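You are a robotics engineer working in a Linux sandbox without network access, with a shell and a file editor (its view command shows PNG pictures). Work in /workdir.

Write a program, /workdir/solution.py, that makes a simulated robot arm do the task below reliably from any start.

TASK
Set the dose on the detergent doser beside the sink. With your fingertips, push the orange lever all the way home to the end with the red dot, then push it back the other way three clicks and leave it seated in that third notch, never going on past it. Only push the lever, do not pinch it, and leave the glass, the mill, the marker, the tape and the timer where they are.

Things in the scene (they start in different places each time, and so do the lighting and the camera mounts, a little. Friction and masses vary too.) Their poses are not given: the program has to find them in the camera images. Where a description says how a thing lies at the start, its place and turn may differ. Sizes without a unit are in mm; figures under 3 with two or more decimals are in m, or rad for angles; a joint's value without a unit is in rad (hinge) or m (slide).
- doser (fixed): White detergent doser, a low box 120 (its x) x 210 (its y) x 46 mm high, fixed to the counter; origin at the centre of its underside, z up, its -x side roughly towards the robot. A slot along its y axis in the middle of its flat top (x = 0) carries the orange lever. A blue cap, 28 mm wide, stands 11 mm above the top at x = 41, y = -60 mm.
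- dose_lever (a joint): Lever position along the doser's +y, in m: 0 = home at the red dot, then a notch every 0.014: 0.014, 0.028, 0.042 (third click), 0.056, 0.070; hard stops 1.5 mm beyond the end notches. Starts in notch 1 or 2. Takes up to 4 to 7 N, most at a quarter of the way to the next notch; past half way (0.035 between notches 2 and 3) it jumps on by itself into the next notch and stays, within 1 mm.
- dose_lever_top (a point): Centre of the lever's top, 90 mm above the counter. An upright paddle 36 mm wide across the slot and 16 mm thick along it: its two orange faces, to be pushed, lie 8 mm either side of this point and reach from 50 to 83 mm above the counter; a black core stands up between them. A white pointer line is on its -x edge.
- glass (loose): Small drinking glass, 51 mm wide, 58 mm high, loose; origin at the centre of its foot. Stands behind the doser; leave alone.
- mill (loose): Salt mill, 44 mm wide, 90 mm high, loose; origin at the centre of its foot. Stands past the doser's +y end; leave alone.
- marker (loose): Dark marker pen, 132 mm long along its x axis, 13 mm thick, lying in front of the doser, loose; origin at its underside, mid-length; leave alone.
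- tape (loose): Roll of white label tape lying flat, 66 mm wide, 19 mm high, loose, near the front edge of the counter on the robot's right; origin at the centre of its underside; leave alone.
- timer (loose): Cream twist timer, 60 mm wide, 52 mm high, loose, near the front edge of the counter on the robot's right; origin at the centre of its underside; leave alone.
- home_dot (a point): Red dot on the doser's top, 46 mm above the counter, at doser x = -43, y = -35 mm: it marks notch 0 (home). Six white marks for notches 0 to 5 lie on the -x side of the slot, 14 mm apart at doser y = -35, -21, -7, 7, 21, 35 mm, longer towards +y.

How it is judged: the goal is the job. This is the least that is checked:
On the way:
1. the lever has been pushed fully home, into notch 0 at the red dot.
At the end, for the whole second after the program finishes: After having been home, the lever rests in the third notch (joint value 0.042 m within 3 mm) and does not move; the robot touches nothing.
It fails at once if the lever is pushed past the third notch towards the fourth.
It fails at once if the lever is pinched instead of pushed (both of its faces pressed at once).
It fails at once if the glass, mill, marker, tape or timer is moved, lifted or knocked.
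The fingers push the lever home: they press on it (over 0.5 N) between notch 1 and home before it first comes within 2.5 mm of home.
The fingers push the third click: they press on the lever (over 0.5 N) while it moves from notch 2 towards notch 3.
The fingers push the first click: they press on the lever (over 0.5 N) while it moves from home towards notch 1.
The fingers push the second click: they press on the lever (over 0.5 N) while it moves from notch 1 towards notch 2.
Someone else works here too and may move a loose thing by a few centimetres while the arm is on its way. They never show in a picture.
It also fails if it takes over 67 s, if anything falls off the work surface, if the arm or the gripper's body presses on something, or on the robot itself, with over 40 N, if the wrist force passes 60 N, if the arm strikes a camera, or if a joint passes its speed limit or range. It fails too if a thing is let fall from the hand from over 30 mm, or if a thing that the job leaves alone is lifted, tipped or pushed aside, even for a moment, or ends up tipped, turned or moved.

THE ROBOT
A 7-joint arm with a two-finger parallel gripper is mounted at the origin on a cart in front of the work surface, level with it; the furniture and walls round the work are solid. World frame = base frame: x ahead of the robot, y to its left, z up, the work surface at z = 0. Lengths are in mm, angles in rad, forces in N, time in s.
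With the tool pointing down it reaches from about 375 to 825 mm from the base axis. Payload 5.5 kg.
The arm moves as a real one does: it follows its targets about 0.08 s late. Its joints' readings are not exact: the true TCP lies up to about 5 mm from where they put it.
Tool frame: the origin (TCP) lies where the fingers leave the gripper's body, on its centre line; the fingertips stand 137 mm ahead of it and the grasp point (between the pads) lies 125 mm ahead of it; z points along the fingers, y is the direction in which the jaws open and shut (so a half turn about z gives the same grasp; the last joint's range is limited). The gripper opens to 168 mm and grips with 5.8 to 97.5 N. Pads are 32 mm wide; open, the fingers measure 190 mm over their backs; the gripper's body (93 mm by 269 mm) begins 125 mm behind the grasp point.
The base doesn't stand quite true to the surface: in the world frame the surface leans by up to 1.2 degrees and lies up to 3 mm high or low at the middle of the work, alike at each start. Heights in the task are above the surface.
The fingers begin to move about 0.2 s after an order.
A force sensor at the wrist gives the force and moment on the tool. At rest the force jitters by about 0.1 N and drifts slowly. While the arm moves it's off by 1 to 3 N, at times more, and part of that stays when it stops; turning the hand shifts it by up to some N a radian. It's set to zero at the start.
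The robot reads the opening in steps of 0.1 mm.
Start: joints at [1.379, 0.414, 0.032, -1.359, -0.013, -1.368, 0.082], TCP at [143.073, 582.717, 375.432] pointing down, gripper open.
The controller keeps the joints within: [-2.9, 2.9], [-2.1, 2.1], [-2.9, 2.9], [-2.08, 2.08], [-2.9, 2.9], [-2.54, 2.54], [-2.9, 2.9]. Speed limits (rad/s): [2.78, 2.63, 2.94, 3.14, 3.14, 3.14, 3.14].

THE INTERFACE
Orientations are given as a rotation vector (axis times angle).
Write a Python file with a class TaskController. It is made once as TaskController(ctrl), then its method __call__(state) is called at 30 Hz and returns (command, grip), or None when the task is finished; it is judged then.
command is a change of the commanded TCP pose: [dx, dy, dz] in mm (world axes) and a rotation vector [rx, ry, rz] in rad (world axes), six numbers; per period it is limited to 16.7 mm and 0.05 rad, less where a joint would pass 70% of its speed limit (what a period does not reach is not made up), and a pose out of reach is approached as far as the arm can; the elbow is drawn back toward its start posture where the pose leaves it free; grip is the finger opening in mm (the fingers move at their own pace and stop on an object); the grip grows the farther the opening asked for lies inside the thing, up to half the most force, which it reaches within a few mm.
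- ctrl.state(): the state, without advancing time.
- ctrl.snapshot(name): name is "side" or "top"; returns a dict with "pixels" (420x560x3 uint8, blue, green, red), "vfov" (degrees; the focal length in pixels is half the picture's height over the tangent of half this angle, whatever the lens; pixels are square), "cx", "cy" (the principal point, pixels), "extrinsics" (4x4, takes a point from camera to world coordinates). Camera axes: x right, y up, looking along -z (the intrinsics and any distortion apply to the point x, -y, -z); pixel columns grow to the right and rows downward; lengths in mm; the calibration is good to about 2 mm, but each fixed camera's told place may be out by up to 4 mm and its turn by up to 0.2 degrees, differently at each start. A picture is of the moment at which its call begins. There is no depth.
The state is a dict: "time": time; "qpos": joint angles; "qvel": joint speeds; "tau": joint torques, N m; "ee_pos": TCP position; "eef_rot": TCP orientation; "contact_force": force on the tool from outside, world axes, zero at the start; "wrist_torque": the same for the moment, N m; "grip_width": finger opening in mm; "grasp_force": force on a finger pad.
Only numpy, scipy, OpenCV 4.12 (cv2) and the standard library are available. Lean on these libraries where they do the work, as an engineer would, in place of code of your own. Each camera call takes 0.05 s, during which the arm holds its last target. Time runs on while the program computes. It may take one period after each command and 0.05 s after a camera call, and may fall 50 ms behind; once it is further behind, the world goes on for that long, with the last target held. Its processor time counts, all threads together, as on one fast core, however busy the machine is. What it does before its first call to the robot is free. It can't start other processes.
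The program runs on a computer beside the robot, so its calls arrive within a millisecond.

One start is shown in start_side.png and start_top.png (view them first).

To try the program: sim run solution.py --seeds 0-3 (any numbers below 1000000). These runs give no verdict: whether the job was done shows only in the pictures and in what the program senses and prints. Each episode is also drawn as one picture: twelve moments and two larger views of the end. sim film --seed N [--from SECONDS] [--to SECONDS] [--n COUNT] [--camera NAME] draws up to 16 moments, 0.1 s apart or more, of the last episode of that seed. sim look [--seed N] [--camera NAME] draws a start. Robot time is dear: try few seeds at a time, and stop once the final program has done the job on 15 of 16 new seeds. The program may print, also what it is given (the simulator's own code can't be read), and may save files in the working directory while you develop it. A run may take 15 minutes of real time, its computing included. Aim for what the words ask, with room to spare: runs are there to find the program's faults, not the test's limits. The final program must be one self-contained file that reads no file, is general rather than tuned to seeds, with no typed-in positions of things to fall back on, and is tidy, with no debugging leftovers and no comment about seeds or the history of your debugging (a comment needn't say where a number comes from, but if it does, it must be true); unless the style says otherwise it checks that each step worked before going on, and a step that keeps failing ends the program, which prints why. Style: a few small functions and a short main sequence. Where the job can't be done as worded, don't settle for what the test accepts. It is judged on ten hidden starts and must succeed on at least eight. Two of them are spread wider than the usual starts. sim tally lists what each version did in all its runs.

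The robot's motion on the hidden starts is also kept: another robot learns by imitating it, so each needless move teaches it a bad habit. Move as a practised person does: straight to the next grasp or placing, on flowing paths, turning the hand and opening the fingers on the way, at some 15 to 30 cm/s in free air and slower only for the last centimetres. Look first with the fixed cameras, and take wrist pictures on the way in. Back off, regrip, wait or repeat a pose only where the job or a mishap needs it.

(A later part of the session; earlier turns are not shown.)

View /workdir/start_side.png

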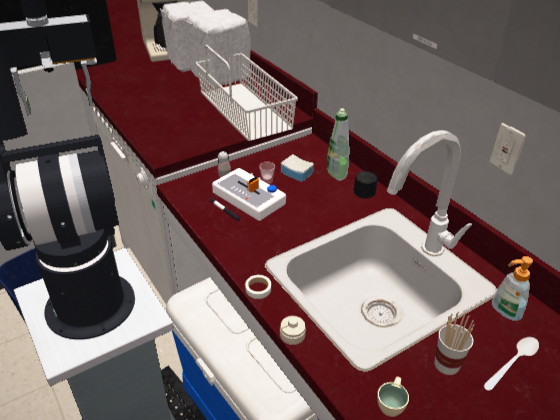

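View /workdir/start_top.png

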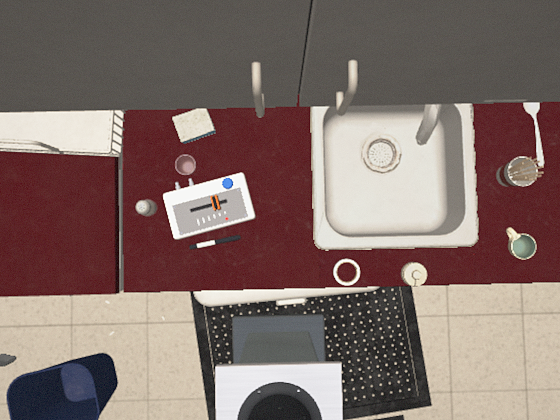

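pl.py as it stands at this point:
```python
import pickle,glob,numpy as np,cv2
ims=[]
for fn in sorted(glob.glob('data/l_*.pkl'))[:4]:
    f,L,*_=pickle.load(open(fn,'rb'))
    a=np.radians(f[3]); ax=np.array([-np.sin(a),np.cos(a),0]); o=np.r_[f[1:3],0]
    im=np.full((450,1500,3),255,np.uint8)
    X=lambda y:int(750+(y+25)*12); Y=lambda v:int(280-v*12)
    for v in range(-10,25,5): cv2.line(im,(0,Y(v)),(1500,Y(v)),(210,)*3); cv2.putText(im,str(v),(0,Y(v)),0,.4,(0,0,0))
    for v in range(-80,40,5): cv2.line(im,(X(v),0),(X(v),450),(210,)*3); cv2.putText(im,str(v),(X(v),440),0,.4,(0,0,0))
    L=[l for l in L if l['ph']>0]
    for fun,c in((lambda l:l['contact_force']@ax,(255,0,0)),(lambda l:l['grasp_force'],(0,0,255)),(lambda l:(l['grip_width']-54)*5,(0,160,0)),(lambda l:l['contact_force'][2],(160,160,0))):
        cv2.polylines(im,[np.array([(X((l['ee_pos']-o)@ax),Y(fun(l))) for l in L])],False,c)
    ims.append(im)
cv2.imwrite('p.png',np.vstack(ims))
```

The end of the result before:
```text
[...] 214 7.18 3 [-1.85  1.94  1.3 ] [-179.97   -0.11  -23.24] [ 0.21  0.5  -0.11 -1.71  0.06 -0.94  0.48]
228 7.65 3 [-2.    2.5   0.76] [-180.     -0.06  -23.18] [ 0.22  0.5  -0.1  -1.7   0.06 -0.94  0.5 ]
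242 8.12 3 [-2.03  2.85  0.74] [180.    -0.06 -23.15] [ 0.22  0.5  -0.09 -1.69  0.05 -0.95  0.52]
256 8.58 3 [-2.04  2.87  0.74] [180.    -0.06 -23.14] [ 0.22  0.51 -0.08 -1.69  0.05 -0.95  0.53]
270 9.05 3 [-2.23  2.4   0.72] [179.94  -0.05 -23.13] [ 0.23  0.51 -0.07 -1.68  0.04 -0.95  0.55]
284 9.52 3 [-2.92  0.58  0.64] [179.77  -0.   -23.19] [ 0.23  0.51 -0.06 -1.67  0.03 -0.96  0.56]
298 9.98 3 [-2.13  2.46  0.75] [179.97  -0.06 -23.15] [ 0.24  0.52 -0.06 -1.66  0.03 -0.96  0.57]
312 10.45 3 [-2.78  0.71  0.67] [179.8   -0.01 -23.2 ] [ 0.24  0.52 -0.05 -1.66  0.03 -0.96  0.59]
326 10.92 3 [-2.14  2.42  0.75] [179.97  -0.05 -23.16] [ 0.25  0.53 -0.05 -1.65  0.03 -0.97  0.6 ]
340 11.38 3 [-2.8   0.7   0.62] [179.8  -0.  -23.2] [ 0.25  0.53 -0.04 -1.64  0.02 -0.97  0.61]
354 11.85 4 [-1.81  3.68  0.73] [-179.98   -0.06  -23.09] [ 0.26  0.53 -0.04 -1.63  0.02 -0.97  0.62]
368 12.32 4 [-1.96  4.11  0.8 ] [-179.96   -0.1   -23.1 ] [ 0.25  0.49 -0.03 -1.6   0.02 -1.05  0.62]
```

```bash
cd /workdir; cat > solution.py <<'E'
"""Set the detergent doser: push its lever home, then three clicks back.

The open fingers come down on either side of the lever, far wider apart than it
is thick. One fingertip pushes it home and the other pushes it back, so it is
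never pinched. Clicks are counted by feel. Units: mm, s, N, rad.
"""
import itertools

import cv2
import numpy as np
from scipy.interpolate import BPoly
from scipy.spatial.transform import Rotation

# The doser, in its own frame.
CAP = np.array([41.0, -60.0, 54.0])
DOT = np.array([-43.0, -35.0, 46.0])
LEVER_HOME = np.array([0.0, -35.0, 66.5])  # centre of the orange part, in notch 0
PITCH = 14.0
START_NOTCHES = (1, 2)
DOSE_NOTCH = 3

# Colours: OpenCV hue and its spread, least saturation and value, range of
# blob areas in pixels, and the size of the closing that joins a blob's parts.
BLUE = dict(hue=108, spread=12, sat=90, val=80, area=(30, 250), join=1)
RED = dict(hue=0, spread=10, sat=70, val=50, area=(2, 30), join=1)
ORANGE = dict(hue=17, spread=10, sat=120, val=100, area=(30, 400), join=5)
SIGHT_TOLERANCE = 5.0
LOOKS = 4

# The hand and its motion.
PERIOD = 1 / 30
UP = np.array([0.0, 0.0, 1.0])
FINGER_LENGTH = 137.0
OPENING = 52.0
LIFT = 55.0
BACK_OFF = 8.0
TRAVEL_SPEED, PUSH_SPEED, FINE_SPEED = 280.0, 32.0, 16.0
ACCELERATION = 600.0
BRAKING = 2.5  # speed allowed per mm of path left, 1/s
PAD_PRESSED, PAD_FREE = 1.5, 0.8
WRIST_LIMIT = 30.0


class StepFailed(Exception):
    """A step did not have the effect it should."""


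def find_blobs(shot, z, hue, spread, sat, val, area, join):
    """World points, taken to lie at height z, of the blobs of one colour."""
    h, s, v = cv2.split(cv2.cvtColor(shot["pixels"], cv2.COLOR_BGR2HSV).astype(np.int16))
    mask = (abs((h - hue + 90) % 180 - 90) <= spread) & (s >= sat) & (v >= val)
    mask = cv2.morphologyEx(mask.astype(np.uint8), cv2.MORPH_CLOSE, np.ones((join, join), np.uint8))
    _, _, stats, centres = cv2.connectedComponentsWithStats(mask)
    sizes = stats[:, cv2.CC_STAT_AREA]
    focal = len(mask) / 2 / np.tan(np.radians(shot["vfov"]) / 2)
    camera = np.asarray(shot["extrinsics"])
    rays = [camera[:3, :3] @ [col - shot["cx"], shot["cy"] - row, -focal]
            for col, row in centres[(sizes >= area[0]) & (sizes <= area[1])]]
    return [camera[:3, 3] + ray * (z - camera[2, 3]) / ray[2] for ray in rays]


def doser_fits(shot):
    """Yield (misfit, lever point, doser turn, notch) for each way to read the blobs."""
    for cap, dot, lever, notch in itertools.product(
            find_blobs(shot, CAP[2], **BLUE), find_blobs(shot, DOT[2], **RED),
            find_blobs(shot, LEVER_HOME[2], **ORANGE), START_NOTCHES):
        seen = np.array([cap, dot]) - lever
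        model = np.array([CAP, DOT]) - (LEVER_HOME + [0, notch * PITCH, 0])
        yaw = np.angle(complex(*(cap - dot)[:2]) / complex(*(CAP - DOT)[:2]))
        turn = Rotation.from_rotvec(yaw * UP)
        yield np.linalg.norm(turn.apply(model) - seen, axis=1).max(), lever, turn, notch


def find_doser(ctrl):
    """The lever's place, the doser's turn and the lever's notch, from the top camera."""
    for _ in range(LOOKS):
        fits = [fit for fit in doser_fits(ctrl.snapshot("top")) if fit[0] < SIGHT_TOLERANCE]
        if fits:
            return min(fits, key=lambda fit: fit[0])[1:]
    raise StepFailed("the top camera does not show the doser's cap, dot and lever")


def lever_from_side(ctrl, near):
    """The lever's place as the side camera, which sees under the hand, has it."""
    for _ in range(LOOKS):
        points = find_blobs(ctrl.snapshot("side"), LEVER_HOME[2], **ORANGE)
        distances = [np.linalg.norm(point - near) for point in points]
        if points and min(distances) < 5 * PITCH:
            return points[np.argmin(distances)]
    raise StepFailed("the side camera does not show the lever")


def curve_steps(controls):
    """Per-period steps along a Bezier curve: speed up, cruise, slow for the end."""
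    curve = BPoly(np.array(controls)[:, None], [0, 1])
    u = np.linspace(0, 1, 400)
    length = np.r_[0, np.cumsum(np.linalg.norm(np.diff(curve(u), axis=0), axis=1))]
    speed, done = 0.0, [0.0]
    while done[-1] < length[-1]:
        speed = min(speed + ACCELERATION * PERIOD, TRAVEL_SPEED,
                    FINE_SPEED + BRAKING * (length[-1] - done[-1]))
        done.append(done[-1] + speed * PERIOD)
    return np.diff(curve(np.interp(done, length, u)), axis=0)


class TaskController:
    """The motions are generators that yield one command per period."""

    def __init__(self, ctrl):
        self.ctrl = ctrl
        self.state = None
        self.velocity = np.zeros(3)
        self.commands = self.run()

    def __call__(self, state):
        self.state = state
        try:
            return next(self.commands, None)
        except StepFailed as failure:
            print(f"Stopped: {failure}.")
            return None

    def command(self, step, turn=(0, 0, 0)):
        """One period's command; refuses to drive on against a large force."""
        force = np.asarray(self.state["contact_force"])
        if np.linalg.norm(force) > WRIST_LIMIT and force @ step < 0:
            raise StepFailed("the hand is blocked")
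        self.velocity = step / PERIOD
        return np.r_[step, turn], OPENING

    def straddle(self, lever, doser_turn):
        """Swing over, turning the jaws along the slot, and come down around the lever."""
        goal = lever + FINGER_LENGTH * UP
        hand = doser_turn * Rotation.from_rotvec([np.pi, 0, 0])
        turn = (hand * Rotation.from_rotvec(self.state["eef_rot"]).inv()).as_rotvec()
        steps = curve_steps([self.state["ee_pos"], goal + 110 * UP, goal + 90 * UP, goal])
        turned = np.sin(np.linspace(0, 1.4, len(steps) + 1).clip(max=1) * np.pi / 2) ** 2
        for step, share in zip(steps, np.diff(turned)):
            yield self.command(step, share * turn)
        if np.linalg.norm(self.state["ee_pos"] - goal) > 8 or abs(self.state["grip_width"] - OPENING) > 3:
            raise StepFailed("the open fingers did not get around the lever")

    def slide(self, direction, speed, reach, done, failure):
        """Move along direction until done(pad force); fail if that takes more than reach."""
        while not done(self.state["grasp_force"]):
            if reach < 0:
                raise StepFailed(failure)
            step = (self.velocity + speed * direction) / 2 * PERIOD
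            reach -= step @ direction
            yield self.command(step)

    def touch(self, direction, speed, reach):
        """Move until a fingertip presses on the lever."""
        yield from self.slide(direction, speed, reach, lambda pad: pad > PAD_PRESSED,
                              "the finger did not meet the lever")

    def release(self, direction, speed):
        """Move until the fingertip is free of the lever, for less than one notch."""
        yield from self.slide(direction, speed, PITCH - 1, lambda pad: pad < PAD_FREE,
                              "the lever did not come free of the finger")

    def push(self, direction, clicks, last_speed):
        """Push the lever on; at each click it jumps ahead and the pad force drops."""
        for click in range(1, clicks + 1):
            yield from self.touch(direction, PUSH_SPEED, OPENING if click == 1 else PITCH)
            yield from self.release(direction, last_speed if click == clicks else PUSH_SPEED)

    def withdraw(self, away):
        """Ease away from the lever's face and lift the fingers clear."""
        start = np.asarray(self.state["ee_pos"])
        clear = start + BACK_OFF * away
        for step in curve_steps([start, clear + BACK_OFF * UP, clear + LIFT * UP]):
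            yield self.command(step)

    def run(self):
        """The main sequence."""
        lever, turn, notch = find_doser(self.ctrl)
        before = lever_from_side(self.ctrl, lever)
        along = turn.apply([0, 1, 0])
        yield from self.straddle(lever, turn)

        yield from self.push(-along, notch, PUSH_SPEED)
        yield from self.touch(-along, FINE_SPEED, PITCH)  # follow it to the end of the slot
        yield from self.release(along, PUSH_SPEED)
        yield from self.push(along, DOSE_NOTCH, FINE_SPEED)
        yield from self.withdraw(-along)

        position = notch * PITCH + (lever_from_side(self.ctrl, before) - before) @ along
        if abs(position - DOSE_NOTCH * PITCH) > SIGHT_TOLERANCE:
            raise StepFailed(f"the lever is seen {position:.1f} mm from home, not in notch {DOSE_NOTCH}")
        print(f"Dose set: notch {notch}, home, {DOSE_NOTCH} clicks; lever seen {position:.1f} mm from home.")
E
cat > off.py <<'E'
import pickle,glob,time,numpy as np
from solution import *
for f in sorted(glob.glob('data/s_*.pkl')):
    d=pickle.load(open(f,'rb')); o=[]
    for g in (1,.55,1.35,[.8,1,1.15],[1.15,1,.85]):
        class C:
            def snapshot(s,n): return dict(d[n],pixels=(d[n]['pixels']*np.array(g,float)).clip(0,255).astype(np.uint8))
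        t=time.process_time(); F=sorted(doser_fits(C().snapshot('top')),key=lambda f:f[0]); t=time.process_time()-t
        try: s=np.linalg.norm(lever_from_side(C(),F[0][1])-F[0][1])
        except Exception as e: s=-1
        o.append("%.1f/%.0f n%d %.1f° s%.1f #%d"%(F[0][0],F[1][0],F[0][3],np.degrees(F[0][2].as_rotvec()[2]),s,len(F)))
    print(' | '.join(o),round(t,3))
E
python3 off.py
cat > wrap.txt <<'E'

import pickle
_T=TaskController
class TaskController(_T):
    log=None
    def __call__(s,st):
        if s.log is None: s.log=[]
        r=_T.__call__(s,st); s.log.append(dict(st,ph=getattr(s,'ph',0),r=r))
        if r is None: pickle.dump((s.fit,s.log,s.ctrl.snapshot('side'),None),open('/workdir/data/l_%d.pkl'%s.fit[1],'wb'))
        return r
    def straddle(s,l,t):
        s.fit=np.r_[0,l[:2]+t.apply([0,14,0])[:2],np.degrees(t.as_rotvec()[2])]
        yield from _T.straddle(s,l,t); s.ph=1
E
rm data/l_*; cat solution.py wrap.txt > dev.py; sim run dev.py --seeds 4-7; python3 pl.py
```

View /workdir/p.png

```text
0.5/14 n2 -25.8° s5.9 #8 | 0.5/14 n2 -25.8° s-1.0 #1144 | 2.1/14 n2 -25.5° s6.4 #10 | 1.6/14 n2 -24.7° s6.7 #264 | 1.9/15 n2 -25.3° s5.6 #80 0.013
seed 4: ran (10.23 s)
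  peaks (forces smoothed over 0.04 s; joint_speed as a share of its limit): {'wrist_N': 12.89, 'joint_speed': 0.22}
  printed:
    Dose set: notch 2, home, 3 clicks; lever seen 42.2 mm from home.
seed 5: ran (10.2 s)
  peaks (forces smoothed over 0.04 s; joint_speed as a share of its limit): {'wrist_N': 13.46, 'joint_speed': 0.23}
  printed:
    Dose set: notch 2, home, 3 clicks; lever seen 41.9 mm from home.
seed 6: ran (10.03 s)
  peaks (forces smoothed over 0.04 s; joint_speed as a share of its limit): {'wrist_N': 14.8, 'joint_speed': 0.23}
  printed:
    Dose set: notch 2, home, 3 clicks; lever seen 42.0 mm from home.
seed 7: ran (9.7 s)
  peaks (forces smoothed over 0.04 s; joint_speed as a share of its limit): {'wrist_N': 13.3, 'joint_speed': 0.26}
  printed:
    Dose set: notch 1, home, 3 clicks; lever seen 42.9 mm from home.
seed 4 drawn, picture: /workdir/pics/film_15_4.png
seed 5 drawn, picture: /workdir/pics/film_15_5.png
seed 6 drawn, picture: /workdir/pics/film_15_6.png
seed 7 drawn, picture: /workdir/pics/film_15_7.png
4 run
Traceback (most recent call last):
  File "/workdir/off.py", line 11, in <module>
    o.append("%.1f/%.0f n%d %.1f° s%.1f #%d"%(F[0][0],F[1][0],F[0][3],np.degrees(F[0][2].as_rotvec()[2]),s,len(F)))
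                                              ~^^^
IndexError: list index out of range
```

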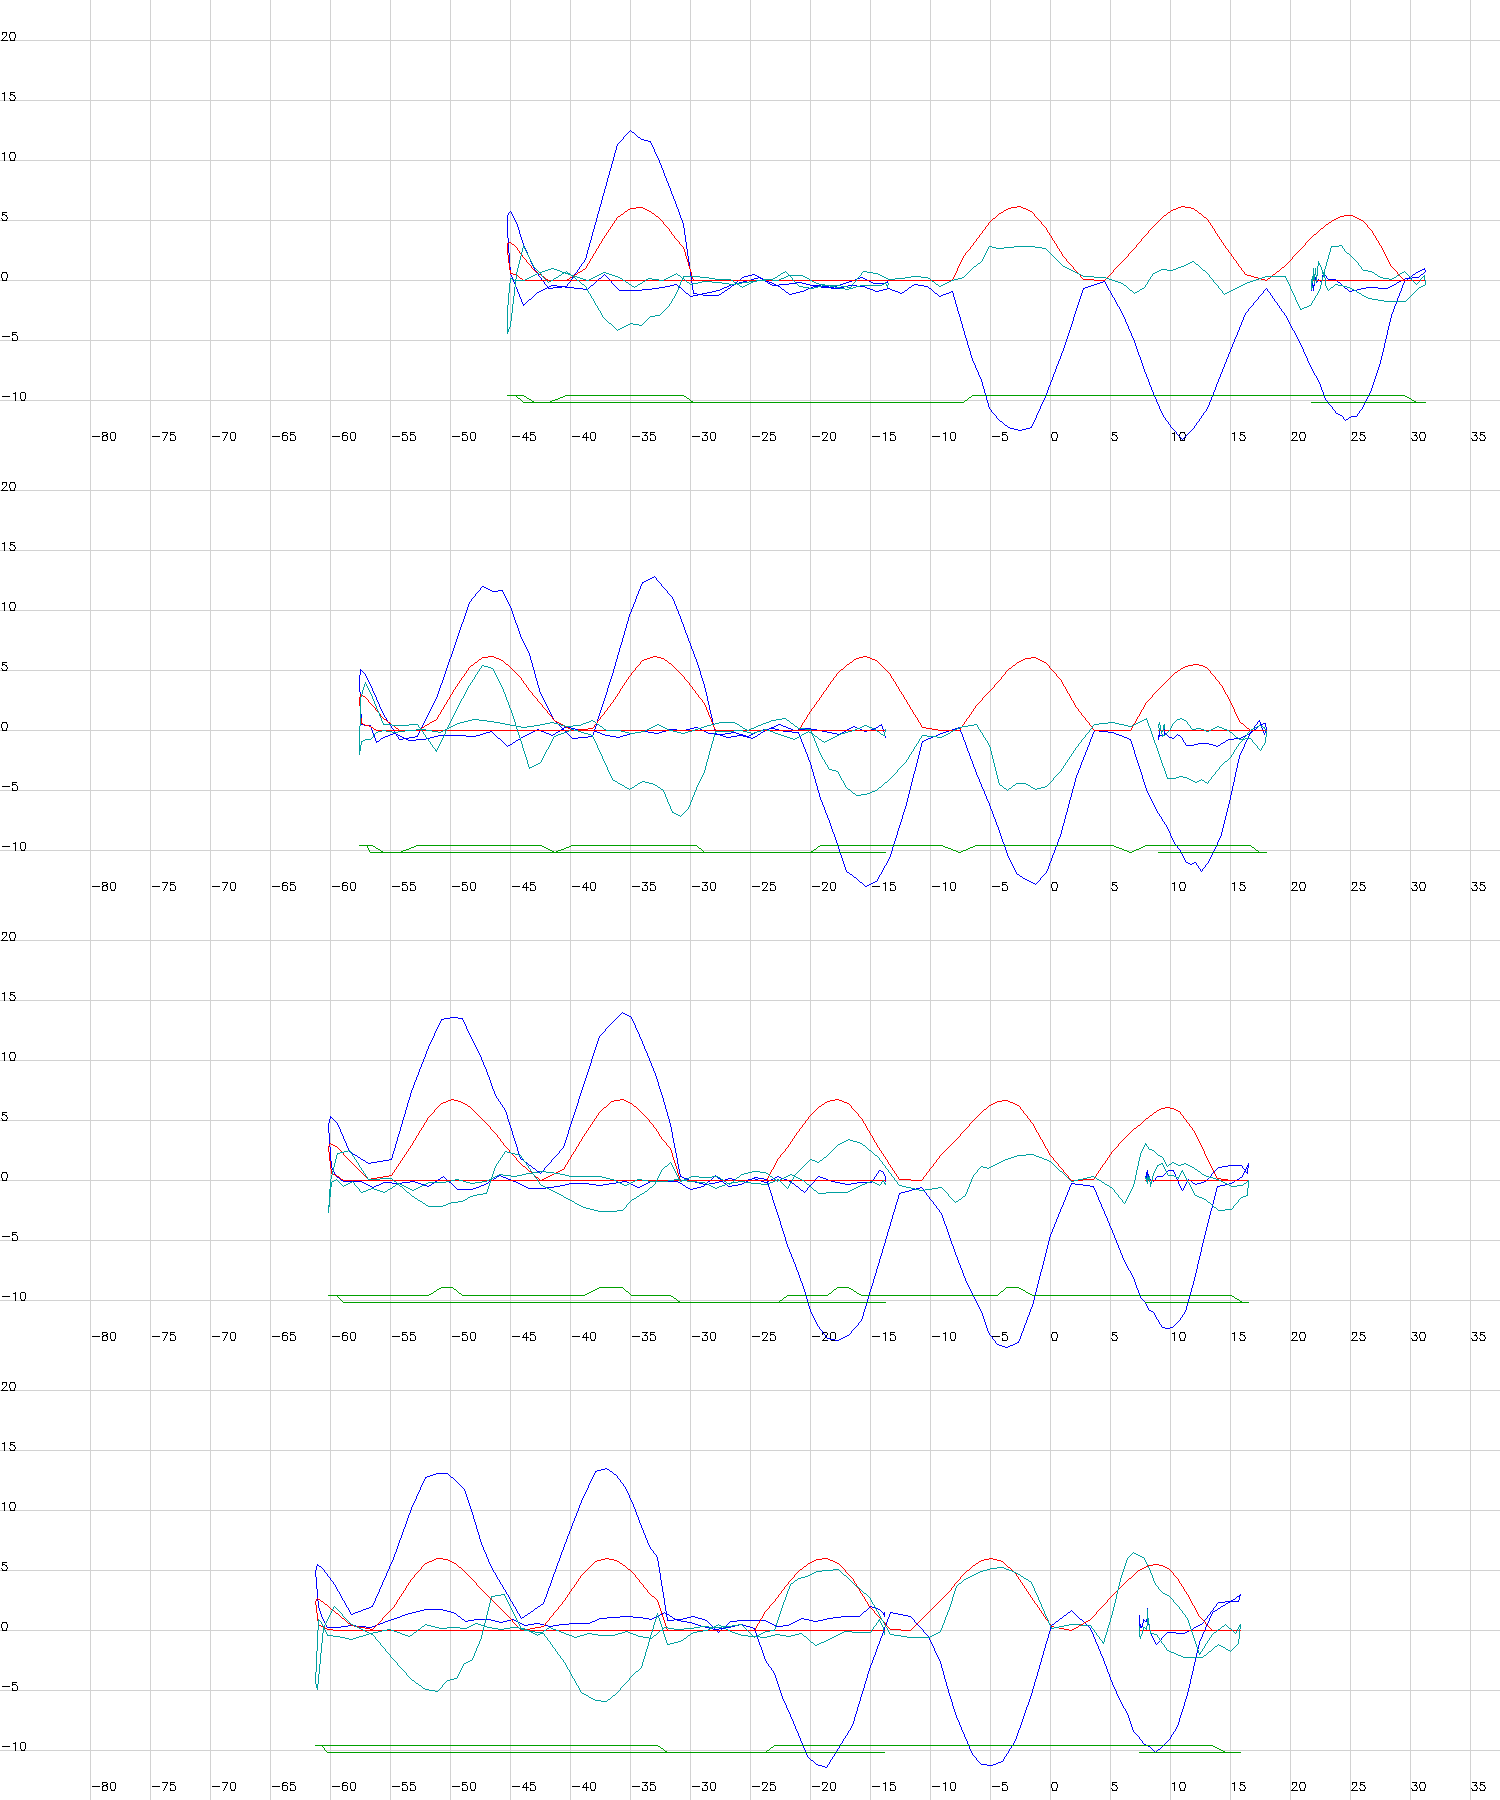

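```bash
cd /workdir; python3 - <<'E'
s=open('solution.py').read()
def rep(a,b):
    global s
    assert s.count(a)==1,a
    s=s.replace(a,b)
rep("TRAVEL_SPEED, PUSH_SPEED, FINE_SPEED = 280.0, 32.0, 16.0","TRAVEL_SPEED, GAP_SPEED, PUSH_SPEED, FINE_SPEED = 280.0, 40.0, 22.0, 15.0")
rep("PAD_PRESSED, PAD_FREE = 1.5, 0.8","PAD_PRESSED, PAD_FREE = 1.9, 1.1")
rep("sat=120, val=100","sat=120, val=70")
rep("""        for click in range(1, clicks + 1):
            yield from self.touch(direction, PUSH_SPEED, OPENING if click == 1 else PITCH)
            yield from self.release(direction, last_speed if click == clicks else PUSH_SPEED)
""","""        yield from self.touch(direction, GAP_SPEED, OPENING)
        for _ in range(clicks - 1):
            yield from self.release(direction, PUSH_SPEED)
            yield from self.touch(direction, PUSH_SPEED, PITCH)
        yield from self.release(direction, last_speed)
""")
open('solution.py','w').write(s)
E
sed -i 's/F\[0\]\[0\],F\[1\]\[0\]/F[0][0],F[min(1,len(F)-1)][0]/; s/^        try: s=/        if not F: o.append("NONE %d %d %d"%tuple(len(find_blobs(C().snapshot("top"),50,**c)) for c in (BLUE,RED,ORANGE))); continue\n        try: s=/' off.py; python3 off.py
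```

```text
0.5/14 n2 -25.8° s6.2 #8 | 0.5/14 n2 -25.8° s5.8 #1144 | 2.1/14 n2 -25.5° s5.5 #10 | 1.6/14 n2 -24.7° s6.7 #336 | 1.9/15 n2 -25.3° s5.5 #80 0.016
0.5/14 n2 10.5° s4.2 #22 | 0.5/14 n2 10.5° s4.1 #246 | 0.2/14 n2 10.2° s4.3 #14 | NONE 0 4 7 | 0.7/13 n2 9.9° s5.4 #936 0.032
1.2/13 n1 -23.2° s4.7 #16 | 1.3/13 n1 -23.2° s4.9 #64 | 0.7/14 n1 -23.2° s4.5 #10 | 1.2/13 n1 -23.2° s3.7 #270 | 0.7/13 n1 -23.6° s4.4 #48 0.011
0.8/14 n2 -9.0° s11.0 #84 | 0.8/14 n2 -9.1° s11.2 #62 | 1.3/14 n2 -8.9° s11.7 #14 | 1.8/14 n2 -9.1° s13.2 #320 | 1.2/13 n2 -9.3° s11.2 #28 0.014
1.3/14 n2 19.4° s14.8 #78 | 1.5/15 n2 19.6° s14.8 #86 | 1.3/14 n2 19.4° s15.0 #70 | 1.6/14 n2 19.3° s46.3 #680 | 1.5/14 n2 19.6° s15.4 #20 0.015
1.4/15 n2 -18.1° s7.8 #18 | 1.4/15 n2 -18.1° s8.9 #586 | 0.7/15 n2 -18.1° s7.9 #18 | 1.6/15 n2 -17.5° s9.5 #420 | 1.0/15 n2 -18.4° s7.9 #20 0.014
1.0/14 n1 -38.3° s4.0 #14 | 1.2/14 n1 -38.3° s4.3 #254 | 0.4/14 n1 -38.3° s3.9 #48 | 1.4/14 n1 -37.9° s3.6 #378 | 0.5/14 n1 -38.4° s3.7 #12 0.013
0.8/14 n2 -39.7° s13.7 #10 | 0.8/14 n2 -39.6° s13.2 #2462 | 0.4/14 n2 -39.9° s13.5 #14 | 1.0/15 n2 -39.7° s14.1 #180 | 0.3/14 n2 -40.4° s13.5 #12 0.014
```

```bash
cd /workdir; python3 - <<'E'
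s=open('solution.py').read()
a='''    h, s, v = cv2.split(cv2.cvtColor(shot["pixels"], cv2.COLOR_BGR2HSV).astype(np.int16))
'''
b='''    white = np.percentile(shot["pixels"][::4, ::4], 97, axis=(0, 1))
    balanced = cv2.transform(shot["pixels"], np.diag(235 / white))
    h, s, v = cv2.split(cv2.cvtColor(balanced, cv2.COLOR_BGR2HSV).astype(np.int16))
'''
assert s.count(a)==1
open('solution.py','w').write(s.replace(a,b))
E
python3 off.py; grep -n "SPEED =\|PAD_FREE =\|^ORANGE" solution.py
rm -f data/l_*; cat solution.py wrap.txt > dev.py; sim run dev.py --seeds 8-10; python3 pl.py
```

View /workdir/p.png

```text
0.4/14 n2 -25.8° s6.4 #8 | 0.3/14 n2 -25.8° s6.3 #8 | 1.9/14 n2 -25.5° s6.2 #8 | 0.3/14 n2 -25.8° s6.4 #14 | 0.3/14 n2 -25.7° s5.7 #16 0.019
0.5/14 n2 10.5° s4.2 #32 | 0.5/14 n2 10.5° s4.2 #42 | 0.2/14 n2 10.2° s4.3 #14 | 0.6/14 n2 10.6° s4.0 #48 | 0.5/14 n2 10.5° s4.2 #36 0.019
1.2/13 n1 -22.9° s4.6 #16 | 1.2/13 n1 -22.9° s4.6 #16 | 0.7/14 n1 -23.2° s4.5 #12 | 1.2/14 n1 -23.2° s4.8 #20 | 1.2/13 n1 -22.9° s4.7 #28 0.024
0.8/14 n2 -9.2° s11.1 #72 | 0.8/14 n2 -9.2° s11.0 #60 | 1.3/14 n2 -8.9° s11.7 #16 | 0.7/14 n2 -9.0° s11.1 #60 | 0.8/14 n2 -9.2° s11.1 #68 0.022
1.1/15 n2 19.3° s15.0 #44 | 1.1/15 n2 19.3° s15.0 #44 | 1.3/14 n2 19.4° s15.0 #72 | 1.6/15 n2 19.7° s15.0 #192 | 1.1/15 n2 19.3° s15.0 #48 0.022
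1.4/15 n2 -18.1° s7.8 #22 | 1.4/15 n2 -18.1° s7.8 #36 | 0.7/15 n2 -18.1° s7.9 #40 | 1.3/15 n2 -18.1° s7.7 #72 | 1.1/15 n2 -18.3° s7.9 #60 0.023
1.2/14 n1 -38.3° s4.2 #16 | 1.0/14 n1 -38.3° s4.2 #16 | 0.4/14 n1 -38.3° s3.9 #24 | 1.6/14 n1 -38.1° s4.5 #20 | 0.8/14 n1 -38.1° s4.2 #22 0.023
0.8/14 n2 -39.6° s13.7 #12 | 0.8/14 n2 -39.6° s13.7 #12 | 0.4/14 n2 -39.7° s13.5 #24 | 0.5/14 n2 -39.7° s14.6 #18 | 0.7/14 n2 -39.4° s13.8 #24 0.024
26:ORANGE = dict(hue=17, spread=10, sat=120, val=70, area=(30, 400), join=5)
37:TRAVEL_SPEED, GAP_SPEED, PUSH_SPEED, FINE_SPEED = 280.0, 40.0, 22.0, 15.0
40:PAD_PRESSED, PAD_FREE = 1.9, 1.1
seed 8: ran (9.77 s)
  peaks (forces smoothed over 0.04 s; joint_speed as a share of its limit): {'wrist_N': 13.71, 'joint_speed': 0.21}
  printed:
    Dose set: notch 1, home, 3 clicks; lever seen 41.3 mm from home.
seed 9: ran (10.63 s)
  peaks (forces smoothed over 0.04 s; joint_speed as a share of its limit): {'wrist_N': 19.01, 'joint_speed': 0.24}
  printed:
    Dose set: notch 2, home, 3 clicks; lever seen 41.5 mm from home.
seed 10: ran (10.47 s)
  peaks (forces smoothed over 0.04 s; joint_speed as a share of its limit): {'wrist_N': 11.43, 'joint_speed': 0.21}
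  printed:
    Dose set: notch 2, home, 3 clicks; lever seen 43.2 mm from home.
seed 8 drawn, picture: /workdir/pics/film_18_8.png
seed 9 drawn, picture: /workdir/pics/film_18_9.png
seed 10 drawn, picture: /workdir/pics/film_18_10.png
3 run
```

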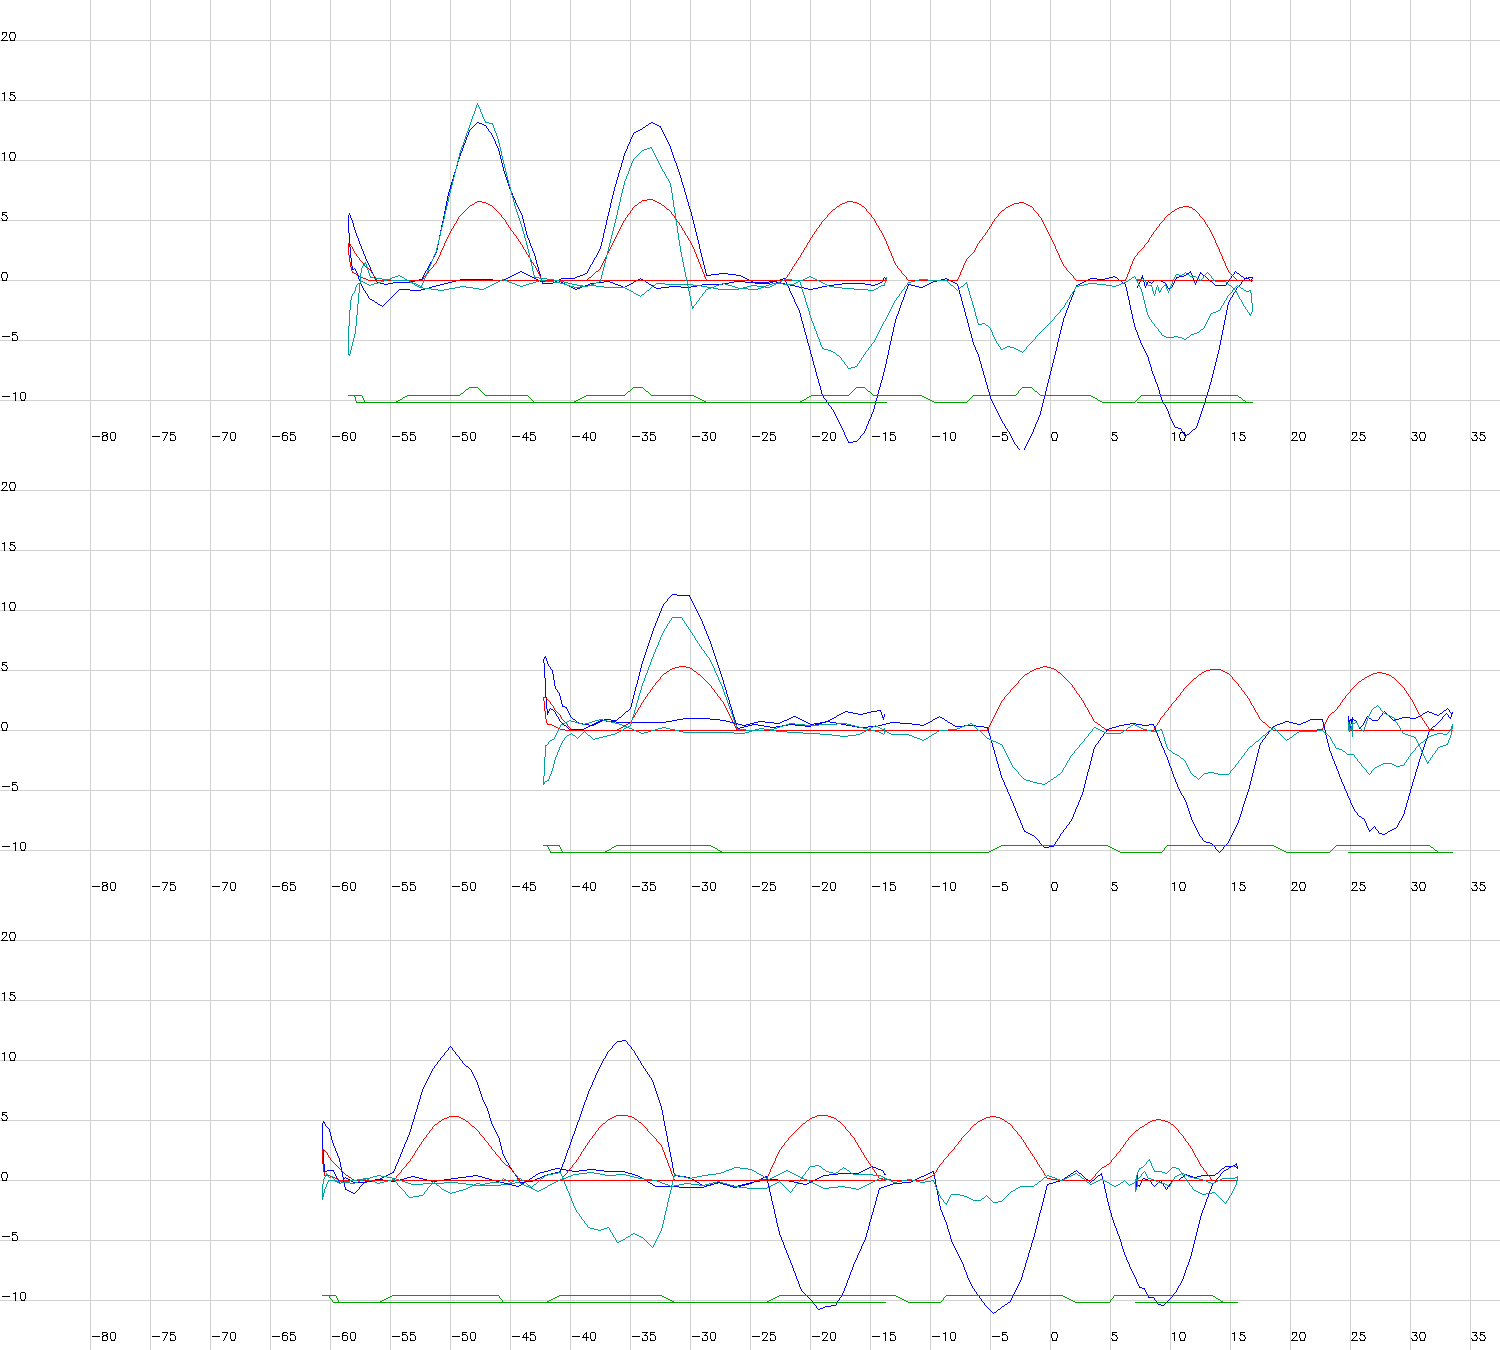

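```bash
cd /workdir; sed -i 's/^WRIST_LIMIT = 30.0/WRIST_LIMIT = 35.0/' solution.py; sim run solution.py --seeds 100-107
```

```text
seed 100: ran (10.22 s)
  peaks (forces smoothed over 0.04 s; joint_speed as a share of its limit): {'wrist_N': 17.49, 'joint_speed': 0.23}
  printed:
    Dose set: notch 2, home, 3 clicks; lever seen 40.4 mm from home.
seed 101: ran (10.55 s)
  peaks (forces smoothed over 0.04 s; joint_speed as a share of its limit): {'wrist_N': 15.5, 'joint_speed': 0.21}
  printed:
    Dose set: notch 2, home, 3 clicks; lever seen 41.6 mm from home.
seed 102: ran (10.58 s)
  peaks (forces smoothed over 0.04 s; joint_speed as a share of its limit): {'wrist_N': 12.45, 'joint_speed': 0.2}
  printed:
    Dose set: notch 2, home, 3 clicks; lever seen 42.1 mm from home.
seed 103: ran (10.38 s)
  peaks (forces smoothed over 0.04 s; joint_speed as a share of its limit): {'wrist_N': 12.14, 'joint_speed': 0.23}
  printed:
    Dose set: notch 1, home, 3 clicks; lever seen 41.4 mm from home.
seed 104: ran (10.42 s)
  peaks (forces smoothed over 0.04 s; joint_speed as a share of its limit): {'wrist_N': 14.23, 'joint_speed': 0.23}
  printed:
    Dose set: notch 2, home, 3 clicks; lever seen 40.2 mm from home.
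seed 105: ran (10.25 s)
  peaks (forces smoothed over 0.04 s; joint_speed as a share of its limit): {'wrist_N': 10.32, 'joint_speed': 0.21}
  printed:
    Dose set: notch 1, home, 3 clicks; lever seen 40.3 mm from home.
seed 106: ran (9.75 s)
  peaks (forces smoothed over 0.04 s; joint_speed as a share of its limit): {'wrist_N': 12.55, 'joint_speed': 0.21}
  printed:
    Dose set: notch 1, home, 3 clicks; lever seen 41.6 mm from home.
seed 107: ran (10.32 s)
  peaks (forces smoothed over 0.04 s; joint_speed as a share of its limit): {'wrist_N': 17.43, 'joint_speed': 0.23}
  printed:
    Dose set: notch 2, home, 3 clicks; lever seen 40.9 mm from home.
seed 100 drawn, picture: /workdir/pics/film_26_100.png
seed 101 drawn, picture: /workdir/pics/film_26_101.png
seed 102 drawn, picture: /workdir/pics/film_26_102.png
seed 103 drawn, picture: /workdir/pics/film_26_103.png
seed 104 drawn, picture: /workdir/pics/film_26_104.png
seed 105 drawn, picture: /workdir/pics/film_26_105.png
seed 106 drawn, picture: /workdir/pics/film_26_106.png
seed 107 drawn, picture: /workdir/pics/film_26_107.png
8 run
```

```bash
cd /workdir; sim run solution.py --seeds 108-115; sim tally; python3 - <<'E'
import cv2,glob,numpy as np
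T=[]
for s in range(100,116):
    im=cv2.imread(sorted(glob.glob(f'pics/film_*_{s}.png'))[-1])
    a=cv2.resize(im[75:190,105:190],(240,324),interpolation=cv2.INTER_CUBIC)
    b=cv2.resize(im[675+150:675+380,600+210:600+380],(240,324),interpolation=cv2.INTER_CUBIC)
    t=cv2.convertScaleAbs(np.hstack([a,b]),alpha=1.4); cv2.putText(t,str(s),(4,315),0,.6,(0,255,255),2); T.append(t)
cv2.imwrite('z.png',np.vstack([np.hstack(T[i:i+4]) for i in range(0,16,4)]))
E
```

View /workdir/z.png

```text
seed 108: ran (9.95 s)
  peaks (forces smoothed over 0.04 s; joint_speed as a share of its limit): {'wrist_N': 15.67, 'joint_speed': 0.25}
  printed:
    Dose set: notch 1, home, 3 clicks; lever seen 41.8 mm from home.
seed 109: ran (10.22 s)
  peaks (forces smoothed over 0.04 s; joint_speed as a share of its limit): {'wrist_N': 12.37, 'joint_speed': 0.22}
  printed:
    Dose set: notch 2, home, 3 clicks; lever seen 40.6 mm from home.
seed 110: ran (9.98 s)
  peaks (forces smoothed over 0.04 s; joint_speed as a share of its limit): {'wrist_N': 16.36, 'joint_speed': 0.23}
  printed:
    Dose set: notch 1, home, 3 clicks; lever seen 41.2 mm from home.
seed 111: ran (10.18 s)
  peaks (forces smoothed over 0.04 s; joint_speed as a share of its limit): {'wrist_N': 17.17, 'joint_speed': 0.21}
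  printed:
    Dose set: notch 2, home, 3 clicks; lever seen 40.3 mm from home.
seed 112: ran (10.02 s)
  peaks (forces smoothed over 0.04 s; joint_speed as a share of its limit): {'wrist_N': 11.22, 'joint_speed': 0.21}
  printed:
    Dose set: notch 1, home, 3 clicks; lever seen 41.1 mm from home.
seed 113: ran (9.65 s)
  peaks (forces smoothed over 0.04 s; joint_speed as a share of its limit): {'wrist_N': 11.94, 'joint_speed': 0.2}
  printed:
    Dose set: notch 1, home, 3 clicks; lever seen 41.3 mm from home.
seed 114: ran (10.15 s)
  peaks (forces smoothed over 0.04 s; joint_speed as a share of its limit): {'wrist_N': 13.59, 'joint_speed': 0.22}
  printed:
    Dose set: notch 1, home, 3 clicks; lever seen 40.5 mm from home.
seed 115: ran (10.42 s)
  peaks (forces smoothed over 0.04 s; joint_speed as a share of its limit): {'wrist_N': 12.3, 'joint_speed': 0.22}
  printed:
    Dose set: notch 2, home, 3 clicks; lever seen 40.4 mm from home.
seed 108 drawn, picture: /workdir/pics/film_34_108.png
seed 109 drawn, picture: /workdir/pics/film_34_109.png
seed 110 drawn, picture: /workdir/pics/film_34_110.png
seed 111 drawn, picture: /workdir/pics/film_34_111.png
seed 112 drawn, picture: /workdir/pics/film_34_112.png
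seed 113 drawn, picture: /workdir/pics/film_34_113.png
seed 114 drawn, picture: /workdir/pics/film_34_114.png
seed 115 drawn, picture: /workdir/pics/film_34_115.png
8 run
version 1, probe.py: 8 runs, on seeds 0-7; peak wrist force 0 N, highest fall 0 mm, largest shift of a thing to be left alone 0 mm
version 2, exp.py: 3 runs, on seeds 0-2; peak wrist force 16 N, highest fall 0 mm, largest shift of a thing to be left alone 0 mm
version 3, dev.py: 4 runs, on seeds 4-7; peak wrist force 15 N, highest fall 0 mm, largest shift of a thing to be left alone 0 mm
version 4, dev.py: 3 runs, on seeds 8-10; peak wrist force 19 N, highest fall 0 mm, largest shift of a thing to be left alone 0 mm
version 5, solution.py as it stands: 16 runs, on seeds 100-115; peak wrist force 18 N, highest fall 0 mm, largest shift of a thing to be left alone 0 mm
```

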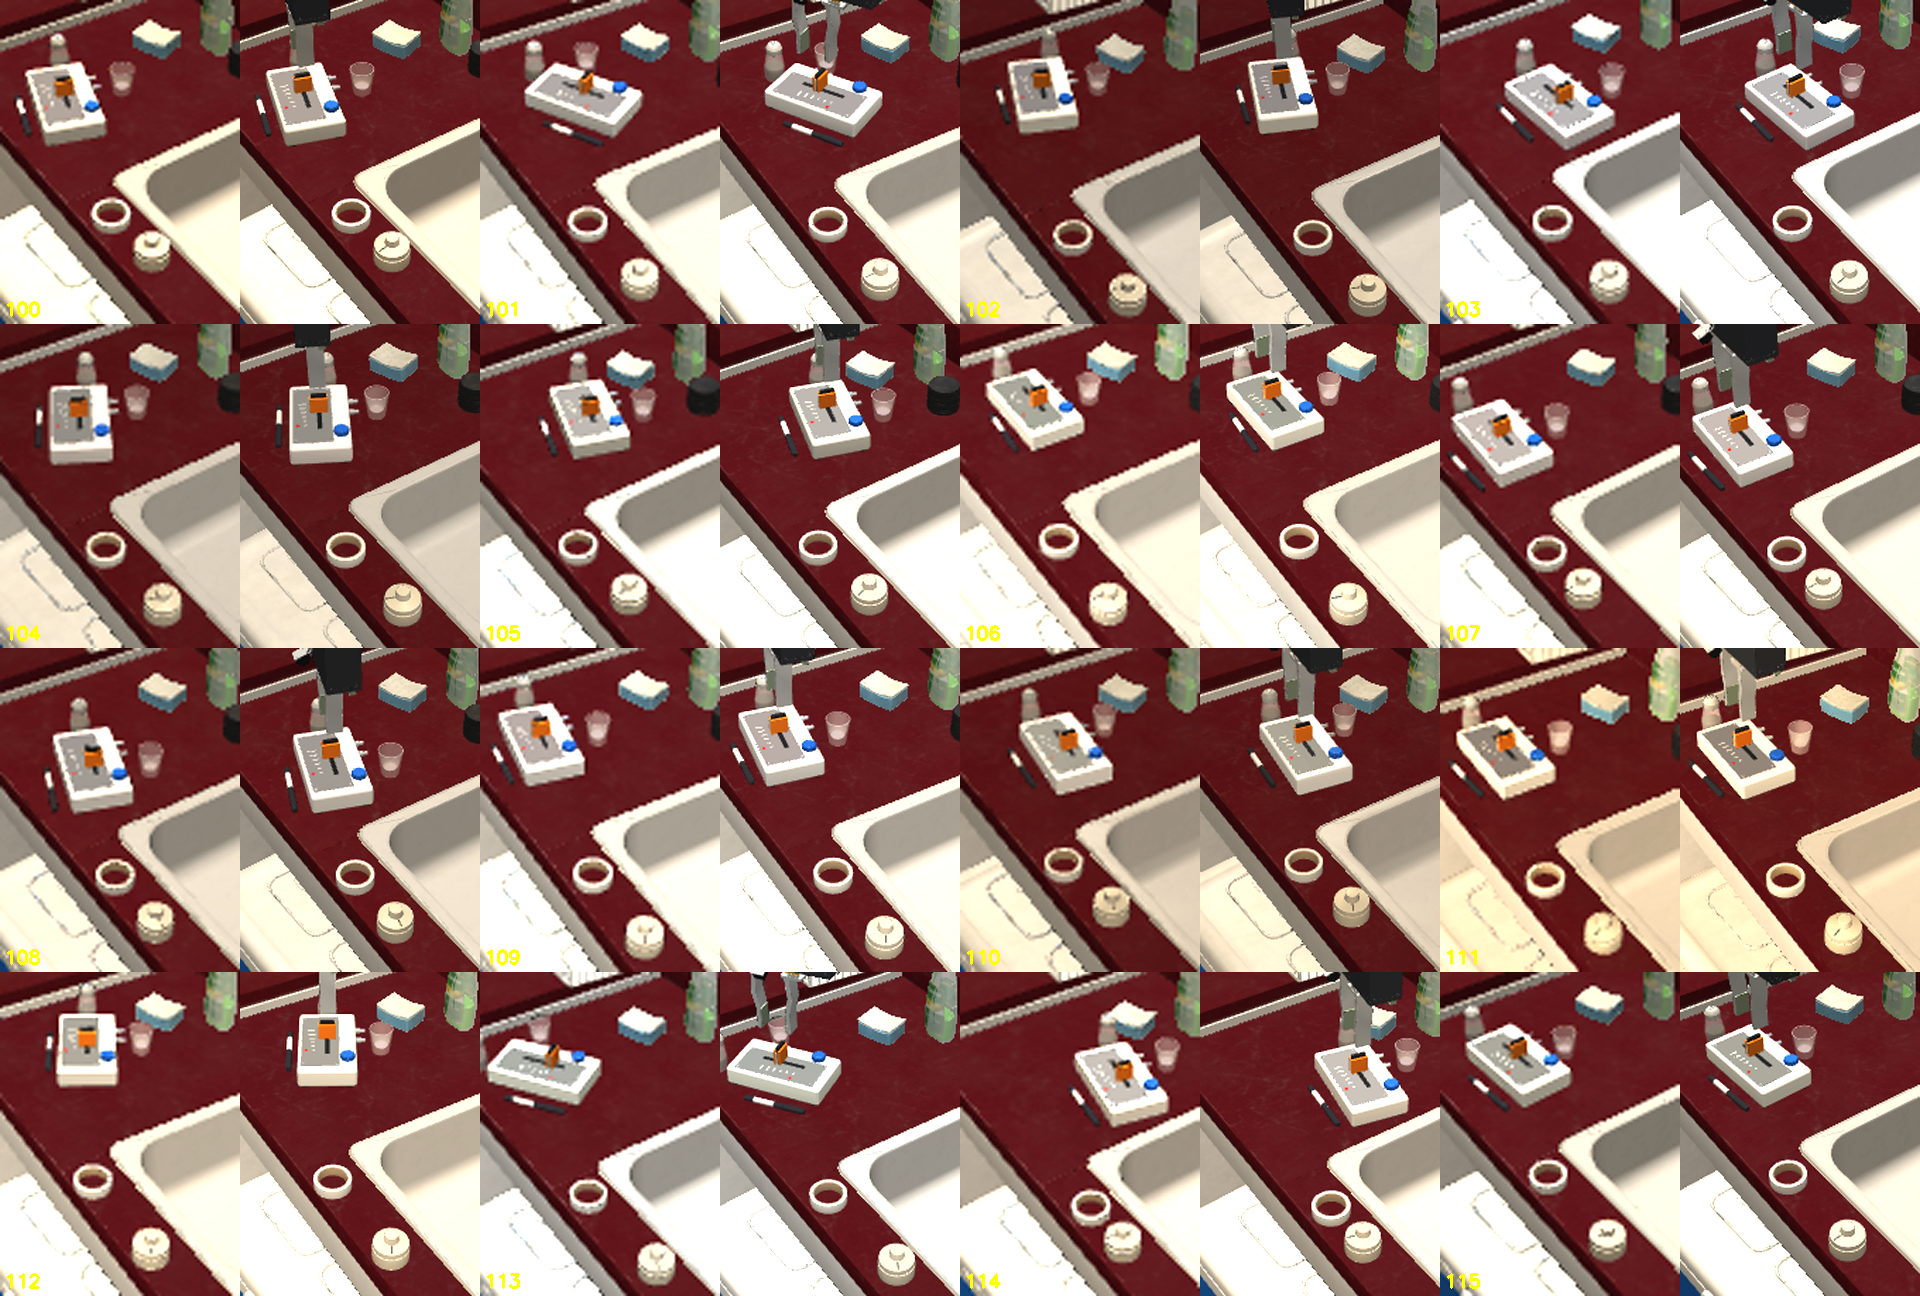

